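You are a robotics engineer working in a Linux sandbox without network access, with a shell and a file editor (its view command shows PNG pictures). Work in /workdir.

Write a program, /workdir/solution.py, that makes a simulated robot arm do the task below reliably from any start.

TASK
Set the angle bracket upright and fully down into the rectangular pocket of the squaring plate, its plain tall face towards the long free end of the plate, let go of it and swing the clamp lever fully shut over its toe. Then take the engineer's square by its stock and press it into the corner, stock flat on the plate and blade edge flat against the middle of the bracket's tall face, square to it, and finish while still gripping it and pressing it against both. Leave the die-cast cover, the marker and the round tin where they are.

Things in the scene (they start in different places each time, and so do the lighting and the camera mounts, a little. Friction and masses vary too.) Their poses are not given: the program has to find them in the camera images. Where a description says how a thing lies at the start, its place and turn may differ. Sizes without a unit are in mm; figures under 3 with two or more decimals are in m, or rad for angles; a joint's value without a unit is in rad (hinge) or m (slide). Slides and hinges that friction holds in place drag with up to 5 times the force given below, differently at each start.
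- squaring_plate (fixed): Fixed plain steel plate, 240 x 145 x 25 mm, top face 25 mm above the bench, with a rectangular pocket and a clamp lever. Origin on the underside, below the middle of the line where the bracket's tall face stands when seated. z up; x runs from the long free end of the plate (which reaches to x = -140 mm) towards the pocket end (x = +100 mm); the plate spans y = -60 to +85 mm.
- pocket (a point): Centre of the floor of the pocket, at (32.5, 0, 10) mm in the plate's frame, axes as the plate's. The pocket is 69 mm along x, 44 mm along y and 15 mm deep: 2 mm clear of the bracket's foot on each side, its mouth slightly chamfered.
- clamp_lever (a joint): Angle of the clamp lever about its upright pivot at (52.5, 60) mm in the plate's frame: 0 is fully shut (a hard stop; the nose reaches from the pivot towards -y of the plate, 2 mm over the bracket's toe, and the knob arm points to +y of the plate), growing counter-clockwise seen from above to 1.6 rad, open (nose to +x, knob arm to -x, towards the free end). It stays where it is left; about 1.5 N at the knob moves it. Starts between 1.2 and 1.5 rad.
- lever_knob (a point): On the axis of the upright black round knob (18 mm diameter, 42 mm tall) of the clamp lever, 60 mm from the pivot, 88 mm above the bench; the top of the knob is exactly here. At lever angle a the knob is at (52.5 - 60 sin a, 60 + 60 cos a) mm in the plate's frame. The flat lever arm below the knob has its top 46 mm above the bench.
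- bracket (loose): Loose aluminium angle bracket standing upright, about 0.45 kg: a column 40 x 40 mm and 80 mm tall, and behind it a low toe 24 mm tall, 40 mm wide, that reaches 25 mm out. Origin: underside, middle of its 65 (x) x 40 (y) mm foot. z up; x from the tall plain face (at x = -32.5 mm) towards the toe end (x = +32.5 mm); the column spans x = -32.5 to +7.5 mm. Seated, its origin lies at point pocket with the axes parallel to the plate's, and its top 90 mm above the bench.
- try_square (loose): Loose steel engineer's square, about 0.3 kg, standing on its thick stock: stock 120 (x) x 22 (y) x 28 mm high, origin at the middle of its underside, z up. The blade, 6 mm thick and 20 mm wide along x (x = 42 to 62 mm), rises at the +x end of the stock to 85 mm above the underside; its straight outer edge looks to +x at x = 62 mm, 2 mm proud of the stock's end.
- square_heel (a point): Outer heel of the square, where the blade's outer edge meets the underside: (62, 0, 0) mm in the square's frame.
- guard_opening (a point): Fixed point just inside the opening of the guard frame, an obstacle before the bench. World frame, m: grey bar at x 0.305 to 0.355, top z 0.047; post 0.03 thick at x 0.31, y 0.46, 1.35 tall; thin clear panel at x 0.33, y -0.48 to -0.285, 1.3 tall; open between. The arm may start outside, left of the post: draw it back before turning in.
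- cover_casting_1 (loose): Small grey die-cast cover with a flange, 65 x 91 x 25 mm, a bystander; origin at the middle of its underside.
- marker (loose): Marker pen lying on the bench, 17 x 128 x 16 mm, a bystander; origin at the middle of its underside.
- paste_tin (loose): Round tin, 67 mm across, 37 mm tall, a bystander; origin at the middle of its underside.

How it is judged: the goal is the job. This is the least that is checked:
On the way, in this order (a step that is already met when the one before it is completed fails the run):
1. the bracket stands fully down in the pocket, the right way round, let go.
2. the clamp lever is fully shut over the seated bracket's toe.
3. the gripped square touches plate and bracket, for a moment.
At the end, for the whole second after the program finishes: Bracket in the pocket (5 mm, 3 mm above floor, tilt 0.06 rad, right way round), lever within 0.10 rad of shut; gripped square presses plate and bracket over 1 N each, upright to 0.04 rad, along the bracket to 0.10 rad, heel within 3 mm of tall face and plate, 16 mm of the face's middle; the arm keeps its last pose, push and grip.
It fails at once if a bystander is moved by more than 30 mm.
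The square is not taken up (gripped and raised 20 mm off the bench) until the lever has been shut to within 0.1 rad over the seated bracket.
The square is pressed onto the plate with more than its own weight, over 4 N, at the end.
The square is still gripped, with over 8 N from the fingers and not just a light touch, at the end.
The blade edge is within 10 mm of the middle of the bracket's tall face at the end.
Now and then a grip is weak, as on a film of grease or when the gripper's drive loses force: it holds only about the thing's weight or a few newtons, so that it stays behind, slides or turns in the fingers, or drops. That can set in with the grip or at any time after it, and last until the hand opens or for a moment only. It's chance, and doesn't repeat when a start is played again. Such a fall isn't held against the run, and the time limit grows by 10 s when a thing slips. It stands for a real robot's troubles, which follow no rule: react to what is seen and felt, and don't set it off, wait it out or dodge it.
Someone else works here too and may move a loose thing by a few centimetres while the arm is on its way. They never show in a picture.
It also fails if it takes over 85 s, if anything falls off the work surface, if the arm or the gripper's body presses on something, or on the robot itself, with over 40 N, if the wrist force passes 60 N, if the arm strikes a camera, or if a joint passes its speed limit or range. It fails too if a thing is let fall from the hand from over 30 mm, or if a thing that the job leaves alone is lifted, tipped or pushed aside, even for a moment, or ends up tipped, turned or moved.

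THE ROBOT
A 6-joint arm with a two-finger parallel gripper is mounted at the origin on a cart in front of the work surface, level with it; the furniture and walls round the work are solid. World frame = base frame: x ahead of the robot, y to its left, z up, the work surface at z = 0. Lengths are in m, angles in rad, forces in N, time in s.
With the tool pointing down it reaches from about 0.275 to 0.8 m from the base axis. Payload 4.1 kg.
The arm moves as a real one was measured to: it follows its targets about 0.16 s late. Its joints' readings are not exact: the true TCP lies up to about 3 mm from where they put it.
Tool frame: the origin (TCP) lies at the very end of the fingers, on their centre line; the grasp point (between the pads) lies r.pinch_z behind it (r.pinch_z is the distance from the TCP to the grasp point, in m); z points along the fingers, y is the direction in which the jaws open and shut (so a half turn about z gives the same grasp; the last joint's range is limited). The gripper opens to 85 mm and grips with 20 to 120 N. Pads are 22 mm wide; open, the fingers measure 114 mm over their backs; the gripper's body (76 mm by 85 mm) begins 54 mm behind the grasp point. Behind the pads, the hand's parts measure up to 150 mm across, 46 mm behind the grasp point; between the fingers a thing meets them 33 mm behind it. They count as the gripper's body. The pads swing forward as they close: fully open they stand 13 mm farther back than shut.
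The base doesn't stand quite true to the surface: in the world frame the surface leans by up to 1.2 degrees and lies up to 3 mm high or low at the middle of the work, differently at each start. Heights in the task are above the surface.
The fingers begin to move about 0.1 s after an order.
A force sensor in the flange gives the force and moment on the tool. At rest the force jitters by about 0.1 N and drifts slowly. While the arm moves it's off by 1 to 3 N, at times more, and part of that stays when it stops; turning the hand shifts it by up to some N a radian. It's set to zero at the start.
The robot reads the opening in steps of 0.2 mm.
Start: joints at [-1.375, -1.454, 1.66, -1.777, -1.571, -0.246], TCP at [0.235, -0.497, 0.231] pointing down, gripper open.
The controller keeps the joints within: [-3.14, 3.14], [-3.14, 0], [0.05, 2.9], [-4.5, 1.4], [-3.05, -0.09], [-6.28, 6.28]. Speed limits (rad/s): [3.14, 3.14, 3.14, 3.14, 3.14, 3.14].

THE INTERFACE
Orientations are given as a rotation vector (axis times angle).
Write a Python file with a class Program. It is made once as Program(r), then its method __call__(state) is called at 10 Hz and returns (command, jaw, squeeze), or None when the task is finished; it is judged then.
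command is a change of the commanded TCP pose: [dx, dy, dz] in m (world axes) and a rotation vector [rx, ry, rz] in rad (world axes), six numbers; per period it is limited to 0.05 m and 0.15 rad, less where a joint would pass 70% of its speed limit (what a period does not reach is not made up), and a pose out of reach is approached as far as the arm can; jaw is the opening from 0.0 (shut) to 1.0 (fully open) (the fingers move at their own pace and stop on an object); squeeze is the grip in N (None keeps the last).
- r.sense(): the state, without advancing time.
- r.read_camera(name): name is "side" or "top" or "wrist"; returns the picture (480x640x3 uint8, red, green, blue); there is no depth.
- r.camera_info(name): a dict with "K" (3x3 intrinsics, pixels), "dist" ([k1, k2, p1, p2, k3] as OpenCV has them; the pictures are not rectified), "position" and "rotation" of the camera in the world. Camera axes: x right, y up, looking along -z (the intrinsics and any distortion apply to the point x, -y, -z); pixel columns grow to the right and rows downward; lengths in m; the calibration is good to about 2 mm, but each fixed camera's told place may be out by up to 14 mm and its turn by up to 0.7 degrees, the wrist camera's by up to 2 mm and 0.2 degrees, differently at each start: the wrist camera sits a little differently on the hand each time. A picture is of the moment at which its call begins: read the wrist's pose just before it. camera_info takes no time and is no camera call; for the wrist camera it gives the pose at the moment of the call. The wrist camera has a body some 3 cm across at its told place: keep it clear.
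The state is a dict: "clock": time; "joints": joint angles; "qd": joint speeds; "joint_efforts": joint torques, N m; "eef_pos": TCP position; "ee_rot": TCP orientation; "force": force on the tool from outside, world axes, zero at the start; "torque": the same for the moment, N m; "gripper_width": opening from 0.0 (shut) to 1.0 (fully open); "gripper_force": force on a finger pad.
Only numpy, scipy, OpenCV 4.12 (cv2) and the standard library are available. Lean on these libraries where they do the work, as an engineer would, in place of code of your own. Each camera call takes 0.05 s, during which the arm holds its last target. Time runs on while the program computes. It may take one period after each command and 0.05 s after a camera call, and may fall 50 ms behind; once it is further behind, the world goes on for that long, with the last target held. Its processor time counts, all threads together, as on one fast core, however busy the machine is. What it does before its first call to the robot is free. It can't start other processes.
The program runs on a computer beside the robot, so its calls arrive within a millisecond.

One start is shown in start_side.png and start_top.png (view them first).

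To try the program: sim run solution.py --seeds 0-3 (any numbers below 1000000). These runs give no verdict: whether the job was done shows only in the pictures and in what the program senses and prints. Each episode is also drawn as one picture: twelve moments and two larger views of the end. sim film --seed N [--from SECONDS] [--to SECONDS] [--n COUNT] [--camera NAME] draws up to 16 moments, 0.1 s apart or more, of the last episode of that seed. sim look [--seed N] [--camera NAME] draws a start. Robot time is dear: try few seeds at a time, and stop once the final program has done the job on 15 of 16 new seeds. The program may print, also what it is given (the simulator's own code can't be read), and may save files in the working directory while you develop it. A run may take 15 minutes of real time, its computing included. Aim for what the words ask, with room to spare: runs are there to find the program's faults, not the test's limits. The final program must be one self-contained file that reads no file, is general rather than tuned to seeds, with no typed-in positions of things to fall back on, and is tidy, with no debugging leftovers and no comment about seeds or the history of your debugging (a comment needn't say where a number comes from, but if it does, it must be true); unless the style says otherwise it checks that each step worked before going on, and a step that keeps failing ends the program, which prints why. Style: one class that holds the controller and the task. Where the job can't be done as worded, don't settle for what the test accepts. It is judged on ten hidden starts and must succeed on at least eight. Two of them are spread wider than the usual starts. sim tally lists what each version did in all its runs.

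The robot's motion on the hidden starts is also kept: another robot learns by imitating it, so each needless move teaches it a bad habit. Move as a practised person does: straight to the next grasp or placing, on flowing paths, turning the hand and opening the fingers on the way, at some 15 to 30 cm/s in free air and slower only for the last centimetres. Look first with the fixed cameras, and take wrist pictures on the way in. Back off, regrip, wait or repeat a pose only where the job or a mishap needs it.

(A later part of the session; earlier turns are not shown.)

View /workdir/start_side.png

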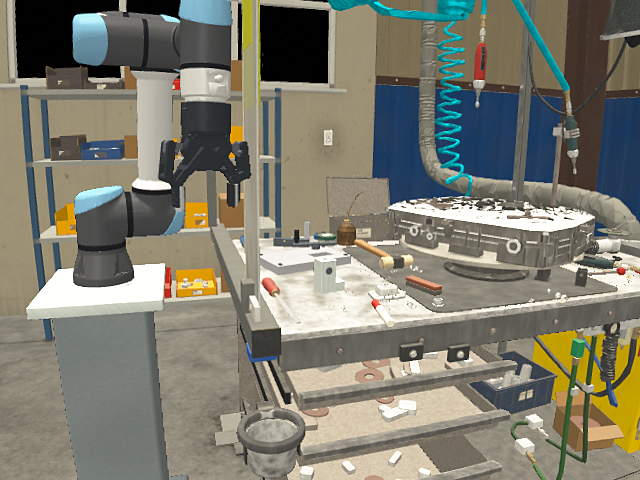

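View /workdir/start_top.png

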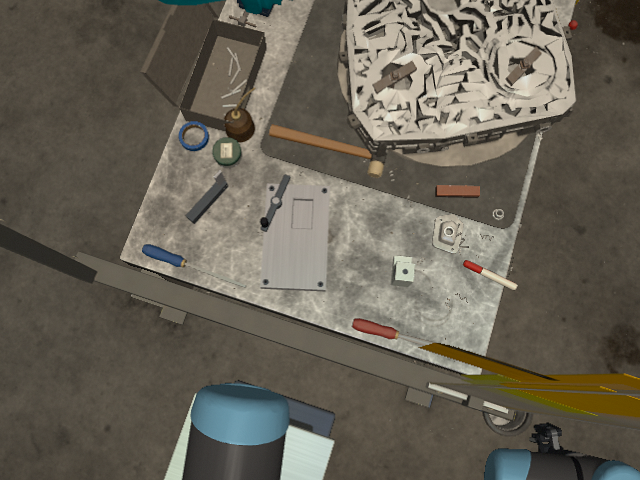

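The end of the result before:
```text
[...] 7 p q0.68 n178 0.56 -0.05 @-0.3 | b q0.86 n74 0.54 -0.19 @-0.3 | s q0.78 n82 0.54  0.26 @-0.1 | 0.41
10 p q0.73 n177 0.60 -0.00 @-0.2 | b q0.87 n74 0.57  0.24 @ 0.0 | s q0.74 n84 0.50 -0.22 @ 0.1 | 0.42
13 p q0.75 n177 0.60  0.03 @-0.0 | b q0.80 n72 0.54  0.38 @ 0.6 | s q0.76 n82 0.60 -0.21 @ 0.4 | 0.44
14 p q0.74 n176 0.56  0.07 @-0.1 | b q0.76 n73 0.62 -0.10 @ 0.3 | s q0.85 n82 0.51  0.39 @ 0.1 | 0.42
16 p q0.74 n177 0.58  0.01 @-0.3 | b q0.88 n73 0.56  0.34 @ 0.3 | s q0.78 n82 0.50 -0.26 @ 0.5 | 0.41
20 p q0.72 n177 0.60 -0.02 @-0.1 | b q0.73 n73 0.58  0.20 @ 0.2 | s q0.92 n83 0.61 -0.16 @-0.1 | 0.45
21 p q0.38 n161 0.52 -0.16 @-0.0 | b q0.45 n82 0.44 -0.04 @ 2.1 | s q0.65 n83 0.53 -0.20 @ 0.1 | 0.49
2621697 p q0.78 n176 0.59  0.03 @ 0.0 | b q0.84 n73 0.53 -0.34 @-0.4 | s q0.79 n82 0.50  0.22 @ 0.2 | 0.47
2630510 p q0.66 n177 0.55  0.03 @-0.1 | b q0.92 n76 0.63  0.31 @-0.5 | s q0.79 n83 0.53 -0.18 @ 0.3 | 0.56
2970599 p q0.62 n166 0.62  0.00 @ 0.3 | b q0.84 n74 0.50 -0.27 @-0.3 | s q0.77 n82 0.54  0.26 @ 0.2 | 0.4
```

```bash
cd /workdir && cat part_vision.py
```

```bash
cd /workdir && cat part_task.py
```

```bash
cd /workdir && cat part_dev.py part_drop.py fa.py ed.py; sim tally
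```

```text
"""Seat the angle bracket in the squaring plate, clamp it, and press the engineer's square against it.

Poses are 4x4 matrices in the world frame, lengths in metres. The parts are found by matching their
edges: roughly in the top camera, then finely in wrist pictures taken while the hand moves.
"""
from types import SimpleNamespace

import cv2
import numpy as np
from scipy.spatial.transform import Rotation

MM = 1e-3
X, Y, Z = np.eye(3)

# The parts as boxes (lowest corner, highest corner) in their own frames.
PLATE_BOX = np.array([[-140, -60, 0], [100, 85, 25]]) * MM
POCKET_BOX = np.array([[-2, -22, 10], [67, 22, 25]]) * MM
COLUMN_BOX = np.array([[-32.5, -20, 0], [7.5, 20, 80]]) * MM
TOE_BOX = np.array([[7.5, -20, 0], [32.5, 20, 24]]) * MM
STOCK_BOX = np.array([[-60, -11, 0], [60, 11, 28]]) * MM
BLADE_BOX = np.array([[42, -3, 0], [62, 3, 85]]) * MM
LEVER_BOX = np.array([[-7.8, -67.5, 36], [7.8, 66, 45]]) * MM
KNOB_BOX = np.array([[-9, 51, 46], [9, 69, 88]]) * MM
HUB_BOX = np.array([[-13, -13, 25], [13, 13, 50]]) * MM
PIVOT = np.array([52.5, 60, 0]) * MM
SEAT = np.array([32.5, 0, 10]) * MM             # the bracket's origin when seated, in the plate's frame
FREE_SPOT = np.array([-75, 5, 25]) * MM         # room to stand a part on the plate's free end


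def pose(position=(0, 0, 0), rotvec=(0, 0, 0)):
    frame = np.eye(4)
    frame[:3, :3] = cv2.Rodrigues(np.asarray(rotvec, float))[0]
    frame[:3, 3] = position
    return frame


def place(frame, points):
    return points @ frame[:3, :3].T + frame[:3, 3]


def turn_between(start, end):
    """Rotation vector, in world axes, that turns the first pose into the second."""
    return Rotation.from_matrix(end[:3, :3] @ start[:3, :3].T).as_rotvec()


def difference(start, end):
    return np.r_[end[:3, 3] - start[:3, 3], turn_between(start, end)]


def nudged(frame, change):
    """The pose shifted by change[:3] and turned about its own origin by change[3:], in world axes."""
    result = pose(frame[:3, 3] + change[:3], change[3:])
    result[:3, :3] = result[:3, :3] @ frame[:3, :3]
    return result


def heading(frame):
    return np.arctan2(frame[1, 0], frame[0, 0])


def tilt(frame):
    return np.arccos(np.clip(frame[2, 2], -1, 1))


def is_upright(frame):
    return tilt(frame) < 0.7


def raised(frame, height):
    return nudged(frame, np.r_[0, 0, height, 0, 0, 0])


def at_height(frame, height):
    return raised(frame, height - frame[2, 3])


def spread(*deviations):
    """Covariance of a pose from its standard deviations: x, y, z in mm, then three angles."""
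    return np.diag(np.array(deviations) * [MM, MM, MM, 1, 1, 1]) ** 2


# ---------------------------------------------------------------- edge models of the parts

def box_edges(box, spacing):
    """Rows of (point, tangent) along the twelve edges of a box."""
    rows = []
    for axis in range(3):
        count = max(5, round((box[1, axis] - box[0, axis]) / spacing))
        along = np.linspace(*box[:, axis], 2 * count + 1)[1::2]
        for first in box[:, axis - 1]:
            for second in box[:, axis - 2]:
                edge = np.zeros((count, 6))
                edge[:, axis], edge[:, (axis - 1) % 3], edge[:, (axis - 2) % 3] = along, first, second
                edge[:, 3 + axis] = 1
                rows.append(edge)
    return np.vstack(rows)


def circle_edge(centre_mm, radius_mm, count):
    angle = np.arange(count) * 2 * np.pi / count
    cos, sin = np.cos(angle)[:, None], np.sin(angle)[:, None]
    return np.hstack([(centre_mm + radius_mm * (cos * X + sin * Y)) * MM, cos * Y - sin * X])


def within(points, box, margin):
    return np.all((points > box[0] - margin) & (points < box[1] + margin), axis=1)


def edge_model(edges, boxes, dark_mm=(), light_mm=()):
    """Edge samples, the solids that can hide them, dark spots, and groups of spots that look lighter."""
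    edges = np.vstack(edges)
    shades = [np.array(spots) * MM for spots in (dark_mm, *light_mm) if len(spots)]
    return SimpleNamespace(points=edges[:, :3], tangents=edges[:, 3:], boxes=boxes, shades=shades)


def joined_boxes(first, second, inset, spacing):
    """Two boxes, shrunk by inset for their rounded edges, and the edges not buried in the other box."""
    boxes = np.array([first, second]) + np.array([[inset], [-inset]])
    one, two = (box_edges(box, spacing) for box in boxes)
    return boxes, [one[~within(one[:, :3], second, MM)], two[~within(two[:, :3], first, MM)]]


def plate_model():
    screws = [(x, y, 27) for x in (-128, 88) for y in (-48, 73)]
    outline = box_edges(PLATE_BOX, 12 * MM)
    pocket = box_edges(POCKET_BOX - [[0, 0, 0], [0, 0, 2 * MM]], 8 * MM)
    edges = [outline[outline[:, 5] == 0], pocket[pocket[:, 5] == 0], circle_edge((52.5, 60, 51), 7.6, 10)]
    edges += [circle_edge(screw, 6.5, 8) for screw in screws]
    (x0, y0, _), (x1, y1, top) = PLATE_BOX
    (px0, py0, floor), (px1, py1, _) = POCKET_BOX
    rim = top - 2 * MM
    solids = np.array([[[x0, y0, 0], [x1, y1, floor]], [[x0, y0, 0], [px0, y1, rim]], [[px1, y0, 0], [x1, y1, rim]],
                       [[x0, y0, 0], [x1, py0, rim]], [[x0, py1, 0], [x1, y1, rim]]])
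    return edge_model(edges, solids)


def bracket_model():
    boxes, edges = joined_boxes(COLUMN_BOX, TOE_BOX, 0.4 * MM, 6 * MM)
    edges += [circle_edge((-12.5, 0, 80), 6, 12), [[7.5 * MM, y * MM, 24 * MM, *Y] for y in range(-15, 16, 6)]]
    hole = [(-12.5 + x, y, 80) for x in (-1.5, 1.5) for y in (-1.5, 1.5)]
    around = [[(-12.5 + x, y, 80)] for x, y in ((-13, 0), (13, 0), (0, -13), (0, 13))]
    return edge_model(edges, boxes, hole, around)


def square_model():
    stock = [(x, y, 28) for x in range(-52, 40, 15) for y in (-6, 6)]
    beside = [[(x + dx, y, 14) for dx in (0, 15, 30)] for x in (-50, 0) for y in (-22, 22)]
    boxes, edges = joined_boxes(STOCK_BOX, BLADE_BOX, 0.2 * MM, 7 * MM)
    return edge_model(edges, boxes, stock, beside)


def with_seated(plate, bracket, seat):
    """One model of the plate and the bracket that stands in it at the given pose."""
    points = place(seat, bracket.points)
    edges = np.hstack([points, bracket.tangents @ seat[:3, :3].T])[points[:, 2] > PLATE_BOX[1, 2]]
    return edge_model([np.hstack([plate.points, plate.tangents]), edges],
                      np.vstack([plate.boxes, bracket.boxes + seat[:3, 3]]))


def lever_model():
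    edges = box_edges(LEVER_BOX, 6 * MM)
    edges = edges[(edges[:, 2] == LEVER_BOX[1, 2]) & (np.abs(edges[:, 1]) > 16 * MM)]
    return edge_model([edges], np.array([LEVER_BOX, KNOB_BOX, HUB_BOX]))


# ---------------------------------------------------------------- finding parts in pictures

def make_view(image, info):
    """A picture scaled to unit brightness, with its camera (z forward, y down)."""
    frame = pose(info["position"], info["rotation"]) @ np.diag([1.0, -1, -1, 1])
    image = cv2.GaussianBlur(image.astype(np.float32), (0, 0), 0.7)
    image /= max(np.percentile(image[::8, ::8], 70), 20)
    return SimpleNamespace(image=image, frame=frame, inverse=np.linalg.inv(frame), K=np.asarray(info["K"]),
                           k1=info["dist"][0], screens=[])


def project(view, points):
    """Pixels of world points; those far outside the field of view land outside the picture."""
    local = place(view.inverse, points)
    flat = np.clip(local[..., :2] / np.maximum(local[..., 2:], 1e-3), -1, 1)
    flat = flat * (1 + view.k1 * np.sum(flat ** 2, axis=-1, keepdims=True))
    return flat * view.K.diagonal()[:2] + view.K[:2, 2]


def sample(image, pixels):
    return cv2.remap(image, pixels.astype(np.float32), None, cv2.INTER_LINEAR, borderMode=cv2.BORDER_REPLICATE)


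def hidden(eye, points, solids):
    """Which points lie behind one of the solids, given as (pose, boxes) pairs."""
    result = np.zeros(len(points), bool)
    for frame, boxes in solids:
        inverse = np.linalg.inv(frame)
        start = place(inverse, points)
        ray = place(inverse, eye) - start + 1e-12
        low = (boxes[:, None, 0] + 2e-4 - start) / ray
        high = (boxes[:, None, 1] - 2e-4 - start) / ray
        enter, leave = np.minimum(low, high).max(axis=2), np.maximum(low, high).min(axis=2)
        result |= np.any((enter < leave) & (leave > 0) & (enter < 1), axis=0)
    return result


def in_sight(view, points, solids):
    pixels = project(view, points)
    inside = np.all((pixels > 4) & (pixels < np.array(view.image.shape[1::-1]) - 5), axis=1)
    return inside & ~hidden(view.frame[:3, 3], points, [*solids, *view.screens])


def contrast(levels):
    """1 where the dark spots (first level) are clearly darker than all groups of light ones, down to 0.4."""
    return 0.4 + 0.6 * np.clip((1 - levels[0] / (np.min(levels[1:], axis=0) + 1e-3)) / 0.25, 0, 1)


def match_contrast(view, model, frame):
    groups = [place(frame, spots) for spots in model.shades]
    groups = [spots[in_sight(view, spots, [])] for spots in groups]
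    levels = [sample(view.image, project(view, spots)[None]).max(axis=2).mean() for spots in groups if len(spots)]
    return float(contrast(levels)) if len(levels) > 1 and len(groups[0]) else 0.7


def edge_profiles(view, model, frame, reach):
    """The visible edge samples: points, picture normals, weights, and edge strength along the normals."""
    points, tangents = place(frame, model.points), model.tangents @ frame[:3, :3].T
    seen = in_sight(view, points, [(frame, model.boxes)])
    points, tangents = points[seen], tangents[seen]
    rays = points - view.frame[:3, 3]
    weights = 1 - np.sum(rays * tangents, axis=1) ** 2 / np.sum(rays ** 2, axis=1)      # low when seen end-on
    pixels = project(view, points)
    along = project(view, points + tangents * MM) - pixels
    along /= np.linalg.norm(along, axis=1, keepdims=True) + 1e-9
    normals = along[:, ::-1] * [1, -1]
    if not len(points):
        return points, normals, weights, np.zeros((0, 2 * reach + 3))
    line = pixels[:, None] + np.arange(-reach - 2, reach + 3)[:, None] * normals[:, None]
    colours = sum(sample(view.image, line + side * along[:, None]) for side in (-1.5, 0, 1.5)) / 3
    return points, normals, weights, np.linalg.norm(colours[:, 2:] - colours[:, :-2], axis=2)


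def nearest_edges(strength, reach):
    """Per profile, the offset in pixels of the likeliest edge and how distinct it is (0 to 1)."""
    before, middle, after = strength[:, :-2], strength[:, 1:-1], strength[:, 2:]
    steps = np.arange(-reach, reach + 1)
    distinct = (middle >= before) * (middle > after) * middle ** 2 / (middle ** 2 + 0.1 ** 2)
    best = np.argmax(distinct * np.exp(-(steps / reach) ** 2), axis=1)
    pick = np.arange(len(best)), best
    bend = np.minimum(before[pick] - 2 * middle[pick] + after[pick], -1e-6)
    return steps[best] + np.clip(0.5 * (before[pick] - after[pick]) / bend, -0.5, 0.5), distinct[pick]


def match_quality(view, model, frame):
    """How well the picture shows the visible edges (0 to 1), and how many samples are visible."""
    points, _, weights, strength = edge_profiles(view, model, frame, 4)
    if not len(points):
        return 0.0, 0
    offset, distinct = nearest_edges(strength, 4)
    tolerance = np.maximum(1.5, 0.6 * MM * view.K[0, 0] / np.linalg.norm(points - view.frame[:3, 3], axis=1))
    return weights @ (distinct * np.exp(-(offset / tolerance) ** 2)) / weights.sum(), weights.sum()


def fit_edges(view, model, prior, covariance, slack):
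    """Robust Gauss-Newton fit of a pose to the picture's edges, from a prior that is off by up to slack."""
    pixels = slack * view.K[0, 0] / np.linalg.norm(place(prior, model.points) - view.frame[:3, 3], axis=1).mean()
    reaches = np.rint(np.geomspace(max(pixels, 4), 2, 3 + min(int(pixels / 4), 3))).astype(int)
    frame, prior_information = prior, np.linalg.inv(covariance)
    information = prior_information
    for reach in reaches:
        points, normals, weights, strength = edge_profiles(view, model, frame, reach)
        if len(points) < 12:
            break
        offset, distinct = nearest_edges(strength, reach)
        moved = project(view, points[:, None] + 1e-5 * np.eye(3)) - project(view, points)[:, None]
        slope = np.einsum("nij,nj->ni", moved, normals) / 1e-5
        jacobian = np.hstack([slope, np.cross(points - frame[:3, 3], slope)])
        drift, step = difference(prior, frame), np.zeros(6)
        for scale in (reach, reach / 2, reach / 3):
            weight = weights * distinct / (1 + ((offset - jacobian @ step) / scale) ** 2) ** 2 / 1.5 ** 2
            information = prior_information + jacobian.T @ (weight[:, None] * jacobian)
            step = np.linalg.solve(information, jacobian.T @ (weight * offset) - prior_information @ drift)
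        frame = nudged(frame, step)
    quality, count = match_quality(view, model, frame)
    return SimpleNamespace(pose=frame, covariance=np.linalg.inv(information), quality=quality, count=count)


def clear_pixels(view, height):
    """1 inside the picture where no screen that reaches above the height stands in front, else 0."""
    clear = np.pad(np.ones(np.array(view.image.shape[:2]) - 4, np.float32), 2)
    for frame, boxes in view.screens:
        for box in boxes:
            corners = place(frame, np.stack(np.meshgrid(*box.T), axis=-1).reshape(-1, 3))
            if corners[:, 2].max() > height:
                cv2.fillConvexPoly(clear, cv2.convexHull(project(view, corners).astype(np.int32)), 0)
    return clear


def sweep(view, model, base, span, turns, count, cell=2.5 * MM):
    """Best poses among all shifts (up to span, in x and y) and turns about z of a base pose.

    The picture is rectified onto the height of each level edge, where a shift of the part is a plain
    shift of the picture.
    """
    half = np.ceil(np.asarray(span) / cell).astype(int)
    border = int(np.linalg.norm(model.points, axis=1).max() / cell) + 3
    grid = np.stack(np.meshgrid(*(np.arange(-h - border, h + border + 1) * cell for h in half), indexing="ij"), -1)
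    lift = base[2, 3]
    rest = base.copy()
    rest[:3, 3] = 0
    pixel = np.linalg.norm(view.frame[:3, 3] - base[:3, 3]) / view.K[0, 0]
    image = cv2.GaussianBlur(view.image, (0, 0), max(0.4 * cell / pixel, 0.3))
    clear = clear_pixels(view, base[2, 3] + 40 * MM)
    planes, maps = {}, {}

    def feature(level, kind):
        if level not in planes:
            pixels = project(view, np.dstack([grid + base[:2, 3], np.full(grid.shape[:2], lift + level * MM)]))
            colours = sample(image, pixels)
            inside = sample(clear, pixels) > 0.9
            gx, gy = (cv2.Sobel(colours, -1, *order, scale=0.25) for order in ((0, 1), (1, 0)))
            xx, yy, xy = (cv2.transform(product, np.ones((1, 3))) for product in (gx * gx, gy * gy, gx * gy))
            norm = inside / (xx + yy + np.float32(0.15 ** 2))
            planes[level] = (xx - yy) * norm, 2 * xy * norm, colours.max(axis=2) * inside, np.float32(~inside)
        if (level, kind) not in maps:
            cos2, sin2, brightness, unseen = planes[level]
            if kind in ("dark", "light"):       # unseen spots get the benefit of the doubt
                value = brightness + unseen * (kind == "light")
            else:
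                angle = kind * np.pi / 6        # twice the edge's direction
                value = np.maximum(cv2.addWeighted(cos2, -np.cos(angle), sin2, -np.sin(angle), 0), 0.25 * unseen)
            maps[level, kind] = (value * 100).astype(np.uint16)
        return maps[level, kind]

    def average(points, kinds):
        total = np.zeros(2 * half + 1, np.uint16)
        cells = np.rint(points[:, :2] / cell).astype(int) + border
        for (i, j), level, kind in zip(cells.tolist(), (4 * np.rint(points[:, 2] / (4 * MM))).tolist(), kinds):
            total += feature(level, kind)[i:i + total.shape[0], j:j + total.shape[1]]
        return total / np.float32(100 * max(len(points), 1))

    scores = []
    for turn in turns:
        frame = pose(rotvec=turn * Z) @ rest
        points, tangents = place(frame, model.points), model.tangents @ frame[:3, :3].T
        eye = view.frame[:3, 3] - base[:3, 3]
        used = (np.abs(tangents[:, 2]) < 0.1) & ~hidden(eye, points, [(frame, model.boxes)])
        bins = np.rint(np.arctan2(tangents[used, 1], tangents[used, 0]) * 12 / np.pi).astype(int) % 12
        score = average(points[used], bins.tolist())
        if model.shades and is_upright(frame):
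            score *= contrast([average(place(frame, spots), ["light" if index else "dark"] * len(spots))
                               for index, spots in enumerate(model.shades)])
        scores.append(score)
    scores = np.array(scores)
    best = []
    for _ in range(count):
        k, i, j = np.unravel_index(np.argmax(scores), scores.shape)
        best.append(nudged(base, np.r_[(np.array([i, j]) - half) * cell, 0, 0, 0, turns[k]]))
        scores[np.abs(turns - turns[k]) < 0.4, max(i - 4, 0):i + 5, max(j - 4, 0):j + 5] = 0
    return best
```

```text


NEW_FIND = spread(4, 4, 4, 0.01, 0.01, 0.06)
WANDER = spread(2, 2, 0.7, 0.002, 0.002, 0.01)      # added between two pictures of a part


def search(view, model, base, span, turn_span=np.pi, askew=False):
    """Best fit of a part that rests like the base pose (or askew from it), within span of it."""
    turns = np.arange(-turn_span, turn_span, 4.5 * MM / np.linalg.norm(model.points[:, :2], axis=1).max())
    candidates = sweep(view, model, base, span, turns, 5)
    fits = [fit_edges(view, model, frame, NEW_FIND, 6 * MM) for frame in candidates]
    if askew:
        fits += [fit_edges(view, model, frame, spread(8, 8, 10, 0.2, 0.2, 0.2), 12 * MM) for frame in candidates]
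    for fit in fits:
        if model.shades and is_upright(base):
            fit.quality *= match_contrast(view, model, fit.pose)
        # Between look-alike turns, the one nearer to the base pose is preferred.
        fit.evidence = (fit.quality - 0.4) * fit.count * (1 - 0.06 * np.linalg.norm(turn_between(base, fit.pose)))
    return max(fits, key=lambda fit: fit.evidence)


# ---------------------------------------------------------------- the arm and its hand

PERIOD = 0.1
FAST, MEDIUM, SLOW = 0.3, 0.16, 0.06       # m/s
TURN_RATE = 1.1                            # rad/s
SMOOTHING = np.array([1, 2, 2, 1]) / 6     # moving average that rounds corners and ramps speeds
SQUEEZE = 80.0                             # N
PUSH, PRESS = 12.0, 17.0                   # N, of the square on the bracket and on the plate
GIVE = 0.009 * MM                          # move per period for each newton that is missing
FULL_OPENING = 85 * MM
PICTURE_SIZE = (640, 480)
HAND_DOWN = pose(rotvec=np.pi * X)         # fingers down, wrist camera towards +x
WRIST = 0.273                              # from the TCP back to the wrist's centre
PANEL_EDGE = np.array([0.33, -0.285])
ENTRY = ((0.195, -0.25, 0.23), (0.37, -0.06, 0.23))     # round the panel's edge into the guard's opening
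BENCH_MIDDLE, BENCH_SPAN = (0.56, 0.04, 0), (0.14, 0.42)
LOOKOUTS = ((0.58, -0.08, 0.32), (0.58, 0.2, 0.32))


def hand_boxes(opening):
    """Boxes in the tool frame: the two fingers (six boxes), their links, the body and the camera."""
    half, back = opening / 2 / MM, 13 * (opening / FULL_OPENING) ** 2
    side = np.array([[[-11, half, -38 - back], [11, half + 9, -back]],
                     [[-9, half, -38 - back], [9, half + 15, -14 - back]],
                     [[-17, half, -60], [17, half + 26, -36 - back]],
                     [[-19, 0, -100], [19, 0.45 * half + 56, -54]]])
    both = np.stack([side, np.sort(side * [1, -1, 1], axis=1)], axis=1).reshape(-1, 2, 3)
    middle = np.array([[[-38, -43, -160], [38, 43, -73]], [[55, -21, -157], [85, 10, -127]]])
    return np.vstack([both, middle]) * MM


def panel_margin(tool):
    """Angle by which the base joint may still turn right before the forearm is too near the guard panel."""
    wrist = place(tool, -WRIST * Z)[:2]
    base_angle = np.arctan2(wrist[1], wrist[0]) - np.arcsin(0.1333 / np.linalg.norm(wrist))
    forearm_end = np.sqrt(wrist @ wrist - 0.1333 ** 2) - 0.1
    edge = np.linalg.norm(PANEL_EDGE)
    room = np.interp(forearm_end - edge, [0.025, 0.06], [0.07, 0.048])     # the forearm's end is thicker
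    return base_angle - np.arctan2(PANEL_EDGE[1], PANEL_EDGE[0]) - np.arcsin(room / edge)


def flat_on_pads(grip, share=1.0):
    """A grip (part in the tool frame) turned about the TCP towards lying flat on the pads."""
    side = grip[:3, np.argmax(np.abs(grip[1, :3]))]
    return pose(rotvec=share * np.cross(side, Y) * np.sign(side[1])) @ grip


class Program:
    """The controller and the task; the task is a generator that yields one command per period."""

    def __init__(self, r):
        cv2.setNumThreads(1)
        self.plate, self.bracket, self.square = self.parts = [
            SimpleNamespace(name=name, model=model, pose=None, covariance=NEW_FIND, seen=0.0, misses=0)
            for name, model in (("plate", plate_model()), ("bracket", bracket_model()), ("square", square_model()))]
        self.lever = SimpleNamespace(name="lever", model=lever_model(), angle=1.35, seen=0.0, misses=0)
        self.seat = None                                # the seated bracket's pose in the plate's frame
        self.r = r
        self.state = r.sense()
        self.target = self.tool()                       # the commanded pose
        self.leads = [self.target] * len(SMOOTHING)     # the latest poses that it is averaged from
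        self.opening = 60 * MM
        self.forces = [np.zeros(3)] * 4
        self.zero = np.zeros(3)                         # the force read before the present contact
        self.inside_guard = False
        self.ticks = 0
        self.watched = []                               # parts that the wrist camera keeps track of
        self.held = None                                # what is known about the part in the fingers
        self.mishap = None                              # while set, all moves are cut short
        self.script = self.task()

    def __call__(self, state):
        self.state = state
        self.forces = self.forces[1:] + [np.array(state["force"])]
        try:
            return next(self.script, None)
        except RuntimeError as reason:
            print(f"Stopped at {state['clock']:.1f} s: {reason}")
            return None

    # ------------------------------------------------------------ the task

    def task(self):
        self.locate(self.view("top"), self.parts)
        yield from self.enter_guard()
        yield from self.survey()
        yield from self.attempt(self.seat_bracket, self.bracket, "seat the bracket")
        self.seat = np.linalg.inv(self.plate.pose) @ self.bracket.pose
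        self.plate.model = with_seated(self.plate.model, self.bracket.model, self.seat)
        yield from self.attempt(self.shut_lever, self.plate, "shut the lever")
        yield from self.attempt(self.press_square, self.square, "press the square into the corner")

    def attempt(self, job, part, what, tries=5):
        for left in reversed(range(tries)):
            yield from job()
            if not self.mishap:
                return
            if not left:
                raise RuntimeError(f"could not {what} in {tries} tries: {self.mishap}")
            print(f"{self.state['clock']:.1f} s: trying again to {what}, as {self.mishap}")
            yield from self.recover(part)

    def fail(self, reason):
        """Stop the hand where it is and cut the present try short."""
        if not self.mishap:
            self.mishap = reason
            self.halt(self.tool())

    def enter_guard(self):
        start = heading(self.target)
        legs = [(pose(point, share * start * Z) @ HAND_DOWN, FAST) for point, share in zip(ENTRY, (0.75, 0.4))]
        yield from self.follow(lambda: legs)
        self.inside_guard = True

    def survey(self):
        """Look down on the bench with the wrist camera for parts whose place is not known."""
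        for lookout in (*LOOKOUTS, None):
            missing = [part for part in self.parts if part.pose is None]
            if not missing:
                return
            if lookout is None:
                raise RuntimeError("cannot find the " + " or the ".join(part.name for part in missing))
            yield from self.go_and_stop(pose(lookout) @ HAND_DOWN)
            self.locate(self.view("wrist"), missing)

    def seat_bracket(self):
        def above_floor(height):
            return self.hand_for(self.plate.pose @ pose(SEAT + height * Z))

        if not self.held and self.bracket_seated():
            return
        yield from self.take(self.bracket)
        if self.mishap:
            return
        self.watched = [self.plate]
        yield from self.carry(lambda: above_floor(28 * MM))
        yield from self.until_seen(self.plate, lambda: above_floor(28 * MM))
        yield from self.follow(lambda: [(above_floor(28 * MM), SLOW), (above_floor(18 * MM), SLOW),
                                        (above_floor(3.5 * MM), 0.04)], force_limit=10)
        self.watched = []
        yield from self.feel(-self.plate.pose[:3, 2], 7 * MM, 3.5)
        if self.mishap:
            return
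        self.bracket.pose = self.tool() @ self.held.grip
        if not self.bracket_seated():
            self.fail("it does not go down into the pocket")
            return
        yield from self.release()
        self.watched = [self.plate, self.bracket]
        above = at_height(self.leads[-1], 0.108)
        yield from self.follow(lambda: [(above, MEDIUM)])
        if self.bracket.misses > 1 or not self.bracket_seated():
            self.fail("it is not seen standing in the pocket")

    def bracket_seated(self):
        error = difference(pose(SEAT), np.linalg.inv(self.plate.pose) @ self.bracket.pose)
        error[2] = max(error[2], 0)
        return bool(np.all(np.abs(error) < [4.5 * MM, 4.5 * MM, 4 * MM, 0.05, 0.05, 0.1]))

    def shut_lever(self):
        """Lower the open fingers round the knob and swing it home with the inside of one of them."""
        def at_knob(angle, height, ahead=0.0):
            knob = place(pose(PIVOT, angle * Z), 60 * MM * Y) + height * Z
            return self.plate.pose @ pose(knob, (0.5 * angle - 1.1) * Z) @ pose(ahead * Y) @ HAND_DOWN

        self.opening, play = 32 * MM, 7 * MM
        self.watched = [self.plate]
        yield from self.follow(lambda: [(at_knob(self.lever.angle, 0.108), MEDIUM)])
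        yield from self.until_seen(self.lever, lambda: at_knob(self.lever.angle, 0.108), recent=3.0)
        yield from self.follow(lambda: [(at_knob(self.lever.angle, 0.108), SLOW), (at_knob(self.lever.angle, 0.104), SLOW),
                                        (at_knob(self.lever.angle, 0.066), 0.1)])
        self.watched = []
        arc = [(at_knob(angle, 0.066, play), 0.09) for angle in np.linspace(self.lever.angle, 0.06, 9)[1:]]
        yield from self.follow(lambda: arc, force_limit=22)
        yield from self.feel(self.plate.pose[:3, 0], 8 * MM, 7.0, speed=0.009)
        knob = place(np.linalg.inv(self.plate.pose) @ self.tool(), play * Y) - PIVOT
        angle = self.lever.angle = max(0.0, np.arctan2(-knob[0], knob[1]))
        self.watched = [self.plate]
        yield from self.follow(lambda: [(at_knob(angle, 0.074), SLOW), (at_knob(angle, 0.112), MEDIUM)])
        if self.lever.angle > 0.05:
            self.fail(f"it stands at {self.lever.angle:.2f} rad")

    def press_square(self):
        def before_face(gap, height):
            return self.hand_for(self.corner() @ pose((-gap, 0, height)))

        yield from self.take(self.square)
        if self.mishap:
            return
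        self.watched = [self.plate]
        if np.linalg.norm(difference(self.leads[-1], before_face(0, 0))[:3]) > 25 * MM:
            yield from self.carry(lambda: before_face(22 * MM, 18 * MM))
            yield from self.follow(lambda: [(before_face(22 * MM, 18 * MM), SLOW), (before_face(8 * MM, 7 * MM), SLOW),
                                            (before_face(4 * MM, 3 * MM), 0.03)], force_limit=10)
        else:
            yield from self.follow(lambda: [(before_face(4 * MM, 3 * MM), 0.03)])
            yield from self.hold(6)
        self.watched = []
        if self.held.moved or self.held.weak:
            self.held.regrip = True
            self.fail("it has slipped in the fingers")
        yield from self.press_into_corner()
        if self.mishap:
            return
        error = np.abs(difference(np.eye(4), np.linalg.inv(self.corner()) @ self.tool() @ self.held.seen))
        if self.held.misses or np.any(error > [5 * MM, 6 * MM, 4 * MM, 0.03, 0.03, 0.06]):
            self.held.regrip = True
            self.fail("it is not seen standing square in the corner")

    def corner(self):
        """The pose of the square when it stands on the plate against the middle of the bracket's tall face."""
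        face = pose((*place(self.seat, COLUMN_BOX[0, 0] * X)[:2], PLATE_BOX[1, 2]), heading(self.seat) * Z)
        return self.plate.pose @ face @ pose(-BLADE_BOX[1, 0] * X)

    def press_into_corner(self):
        """Touch the plate, slide lightly up to the bracket, then bear down, all by the force felt."""
        ahead, down = self.plate.pose[:3, 0], -self.plate.pose[:3, 2]
        if not (yield from self.feel(down, 9 * MM, 2.5)):
            self.fail("it does not meet the plate")
        self.held.standing = not self.mishap
        start, at_face, steady = self.leads[-1], False, 0
        for _ in range(70):
            travel = difference(start, self.leads[-1])[:3]
            if self.mishap or self.held.weak or travel @ ahead > 13 * MM or travel @ down > 3 * MM:
                break
            push, press = np.array([ahead, down]) @ (self.zero - self.forces[-1])
            steady = steady + 1 if abs(push - PUSH) < 4 and abs(press - PRESS) < 4 else 0
            if steady == 4:
                return
            forward = np.clip((PUSH - push) * GIVE, -0.2 * MM, 0.2 * MM) if at_face else 0.6 * MM
            if not at_face and push > 7:        # take back most of what the arm still lags behind
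                at_face, forward = True, 0.8 * MM - difference(self.tool(), self.target)[:3] @ ahead
            downward = np.clip(((PRESS if at_face else 2) - press) * GIVE, -0.2 * MM, 0.2 * MM)
            self.halt(nudged(self.leads[-1], np.r_[forward * ahead + downward * down, 0, 0, 0]))
            yield from self.hold(1)
        self.held.regrip = True
        self.fail("the grip is too weak to press with")

    # ------------------------------------------------------------ putting mishaps right

    def recover(self, part):
        """Get back to a state from which the job on this part can start again."""
        yield from self.hold(2)
        self.mishap, self.watched = None, []
        held = self.held
        if held and not held.lost:
            if not (held.regrip or held.weak):
                back = raised(self.leads[-1], 15 * MM)
                yield from self.follow(lambda: [(back, SLOW)], force_limit=np.inf)
                return
            yield from self.put_down()
            self.watched = [part]
            yield from self.hold(2)
            if not part.misses:
                return
        self.held, self.watched = None, []
        self.opening = 60 * MM
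        clear = at_height(self.leads[-1], max(0.13, self.leads[-1][2, 3]))
        yield from self.follow(lambda: [(clear, MEDIUM)], force_limit=np.inf)
        if part is self.plate or not (held or part.misses or not part.seen):
            return
        part.misses, self.opening = 1, FULL_OPENING
        for lookout in ((part.pose[0, 3] + 0.02, part.pose[1, 3], 0.26), *LOOKOUTS):
            yield from self.go_and_stop(pose(lookout) @ HAND_DOWN)
            self.find_again(self.view("wrist"), part)
            if not part.misses:
                return
        raise RuntimeError(f"cannot find the {part.name} again")

    def put_down(self):
< truncated lines 292-407 >
..., MEDIUM), (hand(), SLOW)]

            yield from self.follow(descent, force_limit=14)
        yield from self.hold(3)
        if not self.mishap:
            yield from self.close_on(part, plan.width)

    def close_on(self, part, width):
        self.opening, self.watched = 0.0, []
        for _ in range(12):
            before = self.width()
            yield from self.hold(1)
            if self.state["gripper_force"] > 3 and abs(self.width() - before) < 0.5 * MM:
                break
        if abs(self.width() - width) > 5 * MM:
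            self.fail(f"the fingers closed to {self.width() / MM:.0f} mm")
            return
        grip = np.linalg.inv(self.tool()) @ part.pose
        if np.abs(grip[1, :3]).max() > np.cos(0.04):
            grip = flat_on_pads(grip)
        # taken: as it was gripped; seen: as last seen; grip: the best estimate, which the moves use.
        self.held = SimpleNamespace(part=part, width=width, origin=self.tool()[:3, 3], taken=grip, seen=grip, grip=grip,
                                    pictures=0, misses=0, moved=False, weak=False, lost=False, standing=False, regrip=False)
        self.check_grip()

    def check_grip(self):
        """Feel whether the part is still held, and firmly."""
        held = self.held
        held.weak = self.state["gripper_force"] < 0.7 * SQUEEZE
        if self.width() < held.width - 6 * MM:
            held.lost = True
            self.fail("it slipped out of the fingers")
        elif held.weak and np.linalg.norm(self.tool()[:2, 3] - held.origin[:2]) < 5 * MM:
            # Still over its old place, so put it back; farther on, the goal is the safe place for it.
            held.regrip = True
            self.fail("the grip is weak")

    def release(self):
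        held, self.held = self.held, None
        standing = self.tool() @ held.grip
        standing = nudged(standing, np.r_[0, 0, 0, np.cross(standing[:3, 2], self.plate.pose[:3, 2])])
        held.part.pose, held.part.covariance, held.part.misses = standing, spread(3, 3, 2, 0.004, 0.004, 0.03), 1
        self.opening = held.width + 17 * MM
        yield from self.hold(3)

    def hand_for(self, part_pose):
        return part_pose @ np.linalg.inv(self.held.grip)

    def obstacles(self, but):
        found = [(self.plate.pose, PLATE_BOX)] + [(self.lever_pose(self.lever.angle), box) for box in self.lever.model.boxes]
        for part in (self.bracket, self.square):
            if part is not but:
                found += [(part.pose, box) for box in part.model.boxes]
        return found

    def carry(self, goal):
        """Lift the held part just high enough to clear what is on its way, and take it to the goal."""
        start, part = self.leads[-1], self.held.part
        way = difference(start, goal())
        hands = [nudged(start, share * way) for share in np.linspace(0, 1, 25)]
        swept = np.vstack([place(hand @ self.held.grip, part.model.points) for hand in hands])
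        height = 55 * MM        # clears the low things that lie about on the bench
        for frame, box in self.obstacles(part):
            local = place(np.linalg.inv(frame), swept)
            if within(local[:, :2], box[:, :2], 15 * MM).any():
                height = max(height, place(frame, box)[:, 2].max() + 24 * MM)

        def route():
            # The hand rises further if the part slides down or swings in the fingers.
            hanging = max(hand[2, 3] - place(hand @ self.held.grip, part.model.points)[:, 2].min() for hand in hands[::6])
            level = max(height + hanging, start[2, 3] + 10 * MM)
            return [(raised(start, 10 * MM), 0.1), (at_height(start, level), 0.2), (at_height(goal(), level), 0.25),
                    (goal(), MEDIUM)]

        yield from self.follow(route)

    # ------------------------------------------------------------ seeing

    def tool(self):
        return pose(self.state["eef_pos"], self.state["ee_rot"])

    def width(self):
        return self.state["gripper_width"] * FULL_OPENING

    def lever_pose(self, angle):
        return self.plate.pose @ pose(PIVOT, angle * Z)

    def view(self, camera):
        self.state = self.r.sense()
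        info = self.r.camera_info(camera)
        view = make_view(self.r.read_camera(camera), info)
        if camera == "wrist":
            view.screens = [(self.tool(), hand_boxes(self.width())[:6] + np.array([[-2 * MM], [2 * MM]]))]
        return view

    def screened(self, view, part):
        """The view, knowing which other things may hide this part."""
        others = self.parts if self.seat is None else (self.plate, self.square)
        screens = [(other.pose, other.model.boxes) for other in others if other is not part and other.seen]
        if self.plate.seen and part is not self.lever:
            boxes = self.lever.model.boxes      # the hub is the last, and its cap is a mark of the plate
            screens.append((self.lever_pose(self.lever.angle), boxes[:-1] if part is self.plate else boxes))
        wider = np.array([[-2.5, -2.5, 0], [2.5, 2.5, 0]]) * MM     # keeps their edges from being taken for the part's
        screens = view.screens + [(frame, boxes + wider) for frame, boxes in screens]
        return SimpleNamespace(**{**vars(view), "screens": screens})

    def locate(self, view, parts):
        """Search the whole bench for the parts."""
        for part in parts:
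            if part is self.plate:
                fit = search(view, part.model, pose(BENCH_MIDDLE), (0.12, 0.22), 0.8)
            else:
                fit = search(view, part.model, pose(BENCH_MIDDLE), BENCH_SPAN)
            if fit.quality > (0.52 if part is self.plate else 0.68) and fit.count > 50:
                part.pose, part.covariance, part.seen = fit.pose, NEW_FIND, 0.0
                if part is self.plate:
                    self.track_lever(view)

    def find_again(self, view, part):
        """Search the picture for a lost part: standing or lying, on the bench or on the plate."""
        view = self.screened(view, part)
        rests = [np.zeros(3), np.pi / 2 * X, -np.pi / 2 * X] + [-np.pi / 2 * Y, 2.0 * Y] * (part is self.bracket)
        middle = place(np.linalg.inv(self.plate.pose), self.tool()[:3, 3] * [1, 1, 0] - 0.02 * X)
        fits = []
        for rest in rests:
            for floor in (0, PLATE_BOX[1, 2]):
                lowest = place(pose(rotvec=rest), part.model.points)[:, 2].min()
                base = self.plate.pose @ pose((*middle[:2], floor - lowest), rest)
                fits.append(search(view, part.model, base, (0.16, 0.2), askew=True))
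            fit = max(fits, key=lambda fit: fit.evidence)
            if fit.quality > 0.78 and fit.count > 38:
                break
        if fit.quality > 0.68 and fit.count > 38:
            part.pose, part.covariance, part.seen, part.misses = fit.pose, fit.covariance + NEW_FIND, self.state["clock"], 0
        return fit

    def look(self):
        """Take a wrist picture if it would show something of interest, and update what it shows."""
        lens = make_view(np.zeros((1, 1, 3)), self.r.camera_info("wrist"))
        spots = [project(lens, place(part.pose, part.model.points)) for part in self.watched]
        if not self.held and all(np.all((pixels > 0) & (pixels < PICTURE_SIZE), axis=1).mean() < 0.25 for pixels in spots):
            return
        view = self.view("wrist")
        if self.held:
            self.track_held(self.screened(view, self.held.part))
        for part in self.watched:
            self.track(self.screened(view, part), part)
            if part is self.plate and not part.misses and not (self.held and self.held.part is self.square):
                self.track_lever(self.screened(view, self.lever))

    def track(self, view, part):
        """Refine a part's pose, searching round about if it was only known roughly or has been moved."""
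        _, count = match_quality(view, part.model, part.pose)
        if count < 20:
            return None
        fit = fit_edges(view, part.model, part.pose, part.covariance + WANDER, 5 * MM)
        if part is self.plate:
            good, searching = 0.45, not part.seen or (fit.quality < 0.55 and self.seat is None)
        else:       # a search is only safe with nearly all of a loose part in sight
            in_full_sight = count > 40 and in_sight(view, place(part.pose, part.model.points), []).mean() > 0.75
            good, searching = 0.58, in_full_sight and (not part.seen or fit.quality < 0.68)
        if searching:
            found = search(view, part.model, part.pose, (0.06, 0.06), 0.12 if part is self.plate else 0.5)
            if not part.seen or found.quality > fit.quality + 0.05:
                fit, good = found, good + 0.1
        pinned_down = fit.covariance[0, 0] + fit.covariance[1, 1] < (2.5 * MM) ** 2
        if fit.quality > good and fit.count >= 20 and pinned_down and (part.seen or searching):
            part.pose, part.covariance, part.seen, part.misses = fit.pose, fit.covariance, self.state["clock"], 0
            if self.seat is not None:
                self.bracket.pose = self.plate.pose @ self.seat
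        else:
            part.misses += 1
        return fit

    def track_lever(self, view):
        def rating(angle):
            quality, count = match_quality(view, self.lever.model, self.lever_pose(angle))
            return quality * min(1, count / 12)

        def fitted(angle):
            return fit_edges(view, self.lever.model, self.lever_pose(angle), spread(0.5, 0.5, 0.5, 0.001, 0.001, 0.05), 2.5 * MM)

        fit = fitted(self.lever.angle)
        if fit.quality < 0.55:
            fit = fitted(max(np.arange(0, 1.62, 0.025), key=rating))
        if fit.quality > 0.55 and fit.count >= 12:
            self.lever.angle, self.lever.seen = heading(np.linalg.inv(self.plate.pose) @ fit.pose), self.state["clock"]
        return fit

    def track_held(self, view):
        """Measure how the part sits in the fingers, and notice when it has moved there."""
        tool, held = self.tool(), self.held
        axes = np.kron(np.eye(2), tool[:3, :3])
        flat = np.abs(held.seen[1, :3]).max() > np.cos(0.04)
        covariance = axes @ spread(4, 2, 4, 0.005 if flat else 0.06, 0.06, 0.005) @ axes.T

        def fitted(grip):
            return fit_edges(view, held.part.model, tool @ grip, covariance, 6 * MM)

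        fit = fitted(held.seen)
        if fit.quality < 0.6:
            guesses = [pose(shift * MM) @ held.seen for shift in (8 * X, -8 * X, 10 * Z)]
            guesses += [] if flat else [flat_on_pads(held.seen, share) for share in (0.5, 1)]
            fit = max([fit] + [fitted(guess) for guess in guesses], key=lambda fit: fit.quality)
        before, _ = match_quality(view, held.part.model, tool @ held.seen)
        held.misses = 0 if max(fit.quality, before) > 0.5 else held.misses + 1
        # Once it is on its way, the part counts as unmoved unless another pose matches clearly better.
        on_its_way = np.linalg.norm(tool[:3, 3] - held.origin) > 15 * MM or held.pictures > 3
        held.pictures += 1
        if fit.quality > max(0.5, before + 0.08 * on_its_way):
            held.seen = np.linalg.inv(tool) @ fit.pose
            change = difference(held.taken, held.seen)
            held.moved = np.linalg.norm(change[[0, 2]]) > 3.5 * MM or abs(change[4]) > 0.025
            # Slide and pitch are better known from the many pictures before the grip, unless they have changed.
            held.grip = held.seen if held.moved else nudged(held.taken, change * [0.5, 1, 0.3, 1, 0, 1])
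        if not held.misses:
            held.part.pose = tool @ held.grip
        return fit

    def until_seen(self, part, hover, recent=0.6):
        """Stay over a part until the wrist camera has it and the hand is lined up."""
        for _ in range(12):
            lined_up = np.linalg.norm(difference(self.leads[-1], hover())[:2]) < 5 * MM and \
                np.linalg.norm(turn_between(self.target, hover())) < 0.35
            if self.mishap or (not part.misses and self.state["clock"] - part.seen < recent and lined_up):
                return
            yield from self.follow(lambda: [(hover(), MEDIUM)])
        self.fail(f"the {part.name} is not where it was")

    # ------------------------------------------------------------ moving

    def step(self, lead):
        """One period: the commanded pose is a moving average of the latest lead poses."""
        while self.inside_guard and panel_margin(lead) < 0:
            lead = nudged(lead, np.r_[0.3 * MM, 0.5 * MM, 0, 0, 0, 0])
        self.leads = self.leads[1:] + [lead]
        change = difference(self.target, nudged(lead, SMOOTHING @ [difference(lead, old) for old in self.leads]))
        change /= max(1, np.linalg.norm(change[:3]) / 0.04, np.linalg.norm(change[3:]) / 0.14)
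        self.target = nudged(self.target, change)
        self.ticks += 1
        yield change, self.opening / FULL_OPENING, SQUEEZE
        if self.held:
            self.check_grip()
        if self.ticks % 2 == 0:
            self.look()

    def halt(self, where):
        self.leads = [where] * len(SMOOTHING)

    def hold(self, periods):
        for _ in range(periods):
            yield from self.step(self.leads[-1])

    def follow(self, route, force_limit=25):
        """Lead the hand along route(), a list of (pose, speed) that is asked for anew every period."""
        start, leg, done = self.leads[-1], 0, 0.0
        self.zero = np.mean(self.forces, axis=0)
        legs = route()
        while leg < len(legs) and not self.mishap:
            time = PERIOD
            while leg < len(legs) and time > 0:
                origin = legs[leg - 1][0] if leg else start
                way = difference(origin, legs[leg][0])
                duration = max(np.linalg.norm(way[:3]) / legs[leg][1], np.linalg.norm(way[3:]) / TURN_RATE, 1e-6)
                time, done = time - (1 - done) * duration, min(1.0, done + time / duration)
                lead = nudged(origin, done * way)
                if done == 1:
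                    leg, done = leg + 1, 0.0
            yield from self.step(lead)
            if np.linalg.norm(self.forces[-1] - self.zero) > force_limit:
                self.fail("the hand met something on its way")
            legs = route()

    def go_and_stop(self, goal):
        yield from self.follow(lambda: [(goal, FAST)])
        yield from self.hold(5)

    def feel(self, direction, reach, force, speed=0.007):
        """Creep on until something pushes back with the given force; says whether it did."""
        self.zero = np.mean(self.forces, axis=0)
        for _ in range(round(reach / speed / PERIOD) + len(SMOOTHING)):
            if self.mishap:
                break
            yield from self.step(nudged(self.leads[-1], np.r_[direction * speed * PERIOD, 0, 0, 0]))
            if (self.zero - self.forces[-1]) @ direction > force:
                self.halt(self.tool())
                return True
        return False
```

```text


import pickle, time as _t, sys as _s
_P = Program
class Program(_P):
    def __init__(s, r):
        s.L=[]; s.V=[]; s.E=[]
        s.id=int(abs(r.camera_info('top')['position'][0])*1e7); print('id',s.id)
        rc=r.read_camera
        class W:
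            pinch_z=r.pinch_z; sense=staticmethod(r.sense); camera_info=staticmethod(r.camera_info)
            def read_camera(w,n):
                st=r.sense(); ci=r.camera_info(n); im=rc(n); s.V.append(dict(n=n,st=st,ci=ci,im=im,fits=[])); return im
        super().__init__(W())
    def rec(s,name,fit,view):
        if fit is not None: s.V[-1]['fits'].append((name,fit.pose,fit.quality,fit.count,list(view.screens)))
        return fit
    def track(s,view,part): return s.rec(part.name,super().track(view,part),view)
    def track_lever(s,view): return s.rec('lever',super().track_lever(view),view)
    def find_again(s,view,part):
        f=s.rec('again '+part.name,super().find_again(view,part),view); print('again',round(f.quality,2),f.pose[:3,3].round(3),'tilt',round(tilt(f.pose),2)); return f
    def track_held(s,view): return s.rec('held '+s.held.part.name,super().track_held(view),view)
    def survey(s):
        m=[p.name for p in s.parts if p.pose is None]
        if m: print('survey',m)
        return super().survey()
    def meddle(s,st,out): return out
    def __call__(s, st):
        t=_t.process_time()
        try: out=super().__call__(st)
        except Exception:
            import traceback; traceback.print_exc(file=_s.stdout); out=None
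        if out is not None: out=s.meddle(st,out)
        g=s.script; names=[]
        while g is not None and getattr(g,'gi_frame',None): names.append(g.gi_code.co_name); g=g.gi_yieldfrom
        s.L.append(dict(st=st,target=s.target,out=out,where='/'.join(names[1:-1]).replace('attempt/',''),cpu=_t.process_time()-t,lever=s.lever.angle,
             plate=s.plate.pose,bracket=s.bracket.pose,square=s.square.pose,grip=s.held.grip if s.held else None))
        h=s.held
        for k in ('moved','weak'):
            if h and getattr(h,k) and not hasattr(h,k+'_'): setattr(h,k+'_',1); print(k,h.part.name,round(st['clock'],2),'g',round(st['gripper_force']))
        if out is None and h and h.part is s.square:
            I=np.linalg.inv(s.plate.pose); e=difference(np.eye(4),np.linalg.inv(s.corner())@s.tool()@h.seen)
            print('END',(e[:3]*1e3).round(1),e[3:].round(3),'seat',((place(I,s.bracket.pose[:3,3])-SEAT)*1e3).round(1),'lever',round(s.lever.angle,3),'F',(I[:3,:3]@(s.zero-st['force'])).round(1),'g',round(st['gripper_force']),'margin',round(min(panel_margin(pose(l['st']['eef_pos'],l['st']['ee_rot'])) for l in s.L if l['st']['eef_pos'][0]>.4),3))
        if out is None or (st['clock']>83 and not getattr(s,'dumped',0)):
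            s.dumped=1; pickle.dump((s.L,[dict(v,im=cv2.imencode('.jpg',v['im'],[1,94,cv2.IMWRITE_JPEG_SAMPLING_FACTOR,0x111111])[1]) for v in s.V]),open(f'd/r_{s.id}.pk','wb'))
        return out
_Q = Program
class Program(_Q):
    WHO='@WHO@'
    def meddle(s,st,out):
        h=s.held
        if not hasattr(s,'drop'): s.drop=None
        if s.drop is None and h and h.part.name==s.WHO:
            y=place(np.linalg.inv(s.plate.pose),h.part.pose[:3,3]*0+st['eef_pos'])[1]
            if -0.105<y<0.135 and st['eef_pos'][2]>.055: s.drop=3; print('forced drop',round(st['clock'],2),round(y,3))
        if s.drop:
            s.drop-=1; return (out[0],(h.width+.012)/.085 if h and s.drop>0 else out[1],out[2])
        return out
from an import *
import time
cv2.setNumThreads(1)
def test(i,name,times):
    L,V=load(i)
    for tt in times:
        v=min(V,key=lambda v:abs(v['st']['clock']-tt))
        class r:
            pinch_z=.0187; sense=lambda:v['st']; camera_info=lambda n:v['ci']; read_camera=lambda n:v['im']
        p=Program(r); l=L[-1]; p.plate.pose=l['plate']; p.plate.seen=1; p.lever.angle=l['lever']
        if name=='square': p.bracket.pose=l['bracket']; p.bracket.seen=1
        t=time.process_time(); f=p.find_again(p.view('wrist'),getattr(p,name)); print(i,tt,round(f.quality,2),round(f.count),vec(f.pose),round(time.process_time()-t,2))
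if __name__=='__main__':
  test('3009290','bracket',(10.06,11.5)); test('2771974','square',(18.63,29,37.95))
class F:
    def __init__(s,f): s.f=f; s.s=open(f).read()
    def __call__(s,a,b):
        assert s.s.count(a)==1,(s.s.count(a),a)
        s.s=s.s.replace(a,b); open(s.f,'w').write(s.s)
    def between(s,a,b,new):
        i=s.s.index(a); j=s.s.index(b,i) if b else len(s.s); s.s=s.s[:i]+new+s.s[j:]; open(s.f,'w').write(s.s)
v=F('part_vision.py'); t=F('part_task.py')
versions 1-2: 3 runs
version 3, p2.py: 24 runs, on seeds 2-25; peak wrist force 0 N, highest fall 0 mm, largest shift of a thing to be left alone 0 mm
version 4, p3.py: 1 runs, on seeds 0; peak wrist force 2 N, highest fall 0 mm, largest shift of a thing to be left alone 0 mm
version 5, dev.py: 1 runs, on seeds 0; peak wrist force 6 N, highest fall 0 mm, largest shift of a thing to be left alone 0 mm
version 6, dev.py: 1 runs, on seeds 0; peak wrist force 31 N, highest fall 0 mm, largest shift of a thing to be left alone 0 mm
version 7, dev.py: 6 runs, on seeds 1-6; peak wrist force 36 N, highest fall 0 mm, largest shift of a thing to be left alone 0 mm
version 8, dev.py: 4 runs, on seeds 4,21-23; peak wrist force 29 N, highest fall 0 mm, largest shift of a thing to be left alone 0 mm
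version 9, dev.py: 8 runs, on seeds 22,100-106; peak wrist force 40 N, highest fall 0 mm, largest shift of a thing to be left alone 0 mm
version 10, dev.py: 6 runs, on seeds 100,103-104,107-109; peak wrist force 28 N, highest fall 0 mm, largest shift of a thing to be left alone 0 mm
version 11, dropb.py: 2 runs, on seeds 7,10; peak wrist force 63 N, highest fall 21 mm, largest shift of a thing to be left alone 0 mm
version 12, drops.py: 2 runs, on seeds 8,19; peak wrist force 25 N, highest fall 16 mm, largest shift of a thing to be left alone 0 mm
version 13, dropb.py: 1 runs, on seeds 10; peak wrist force 5 N, highest fall 49 mm, largest shift of a thing to be left alone 0 mm
version 14, drops.py: 1 runs, on seeds 19; peak wrist force 19 N, highest fall 68 mm, largest shift of a thing to be left alone 0 mm
The program as it stands hasn't run.
```

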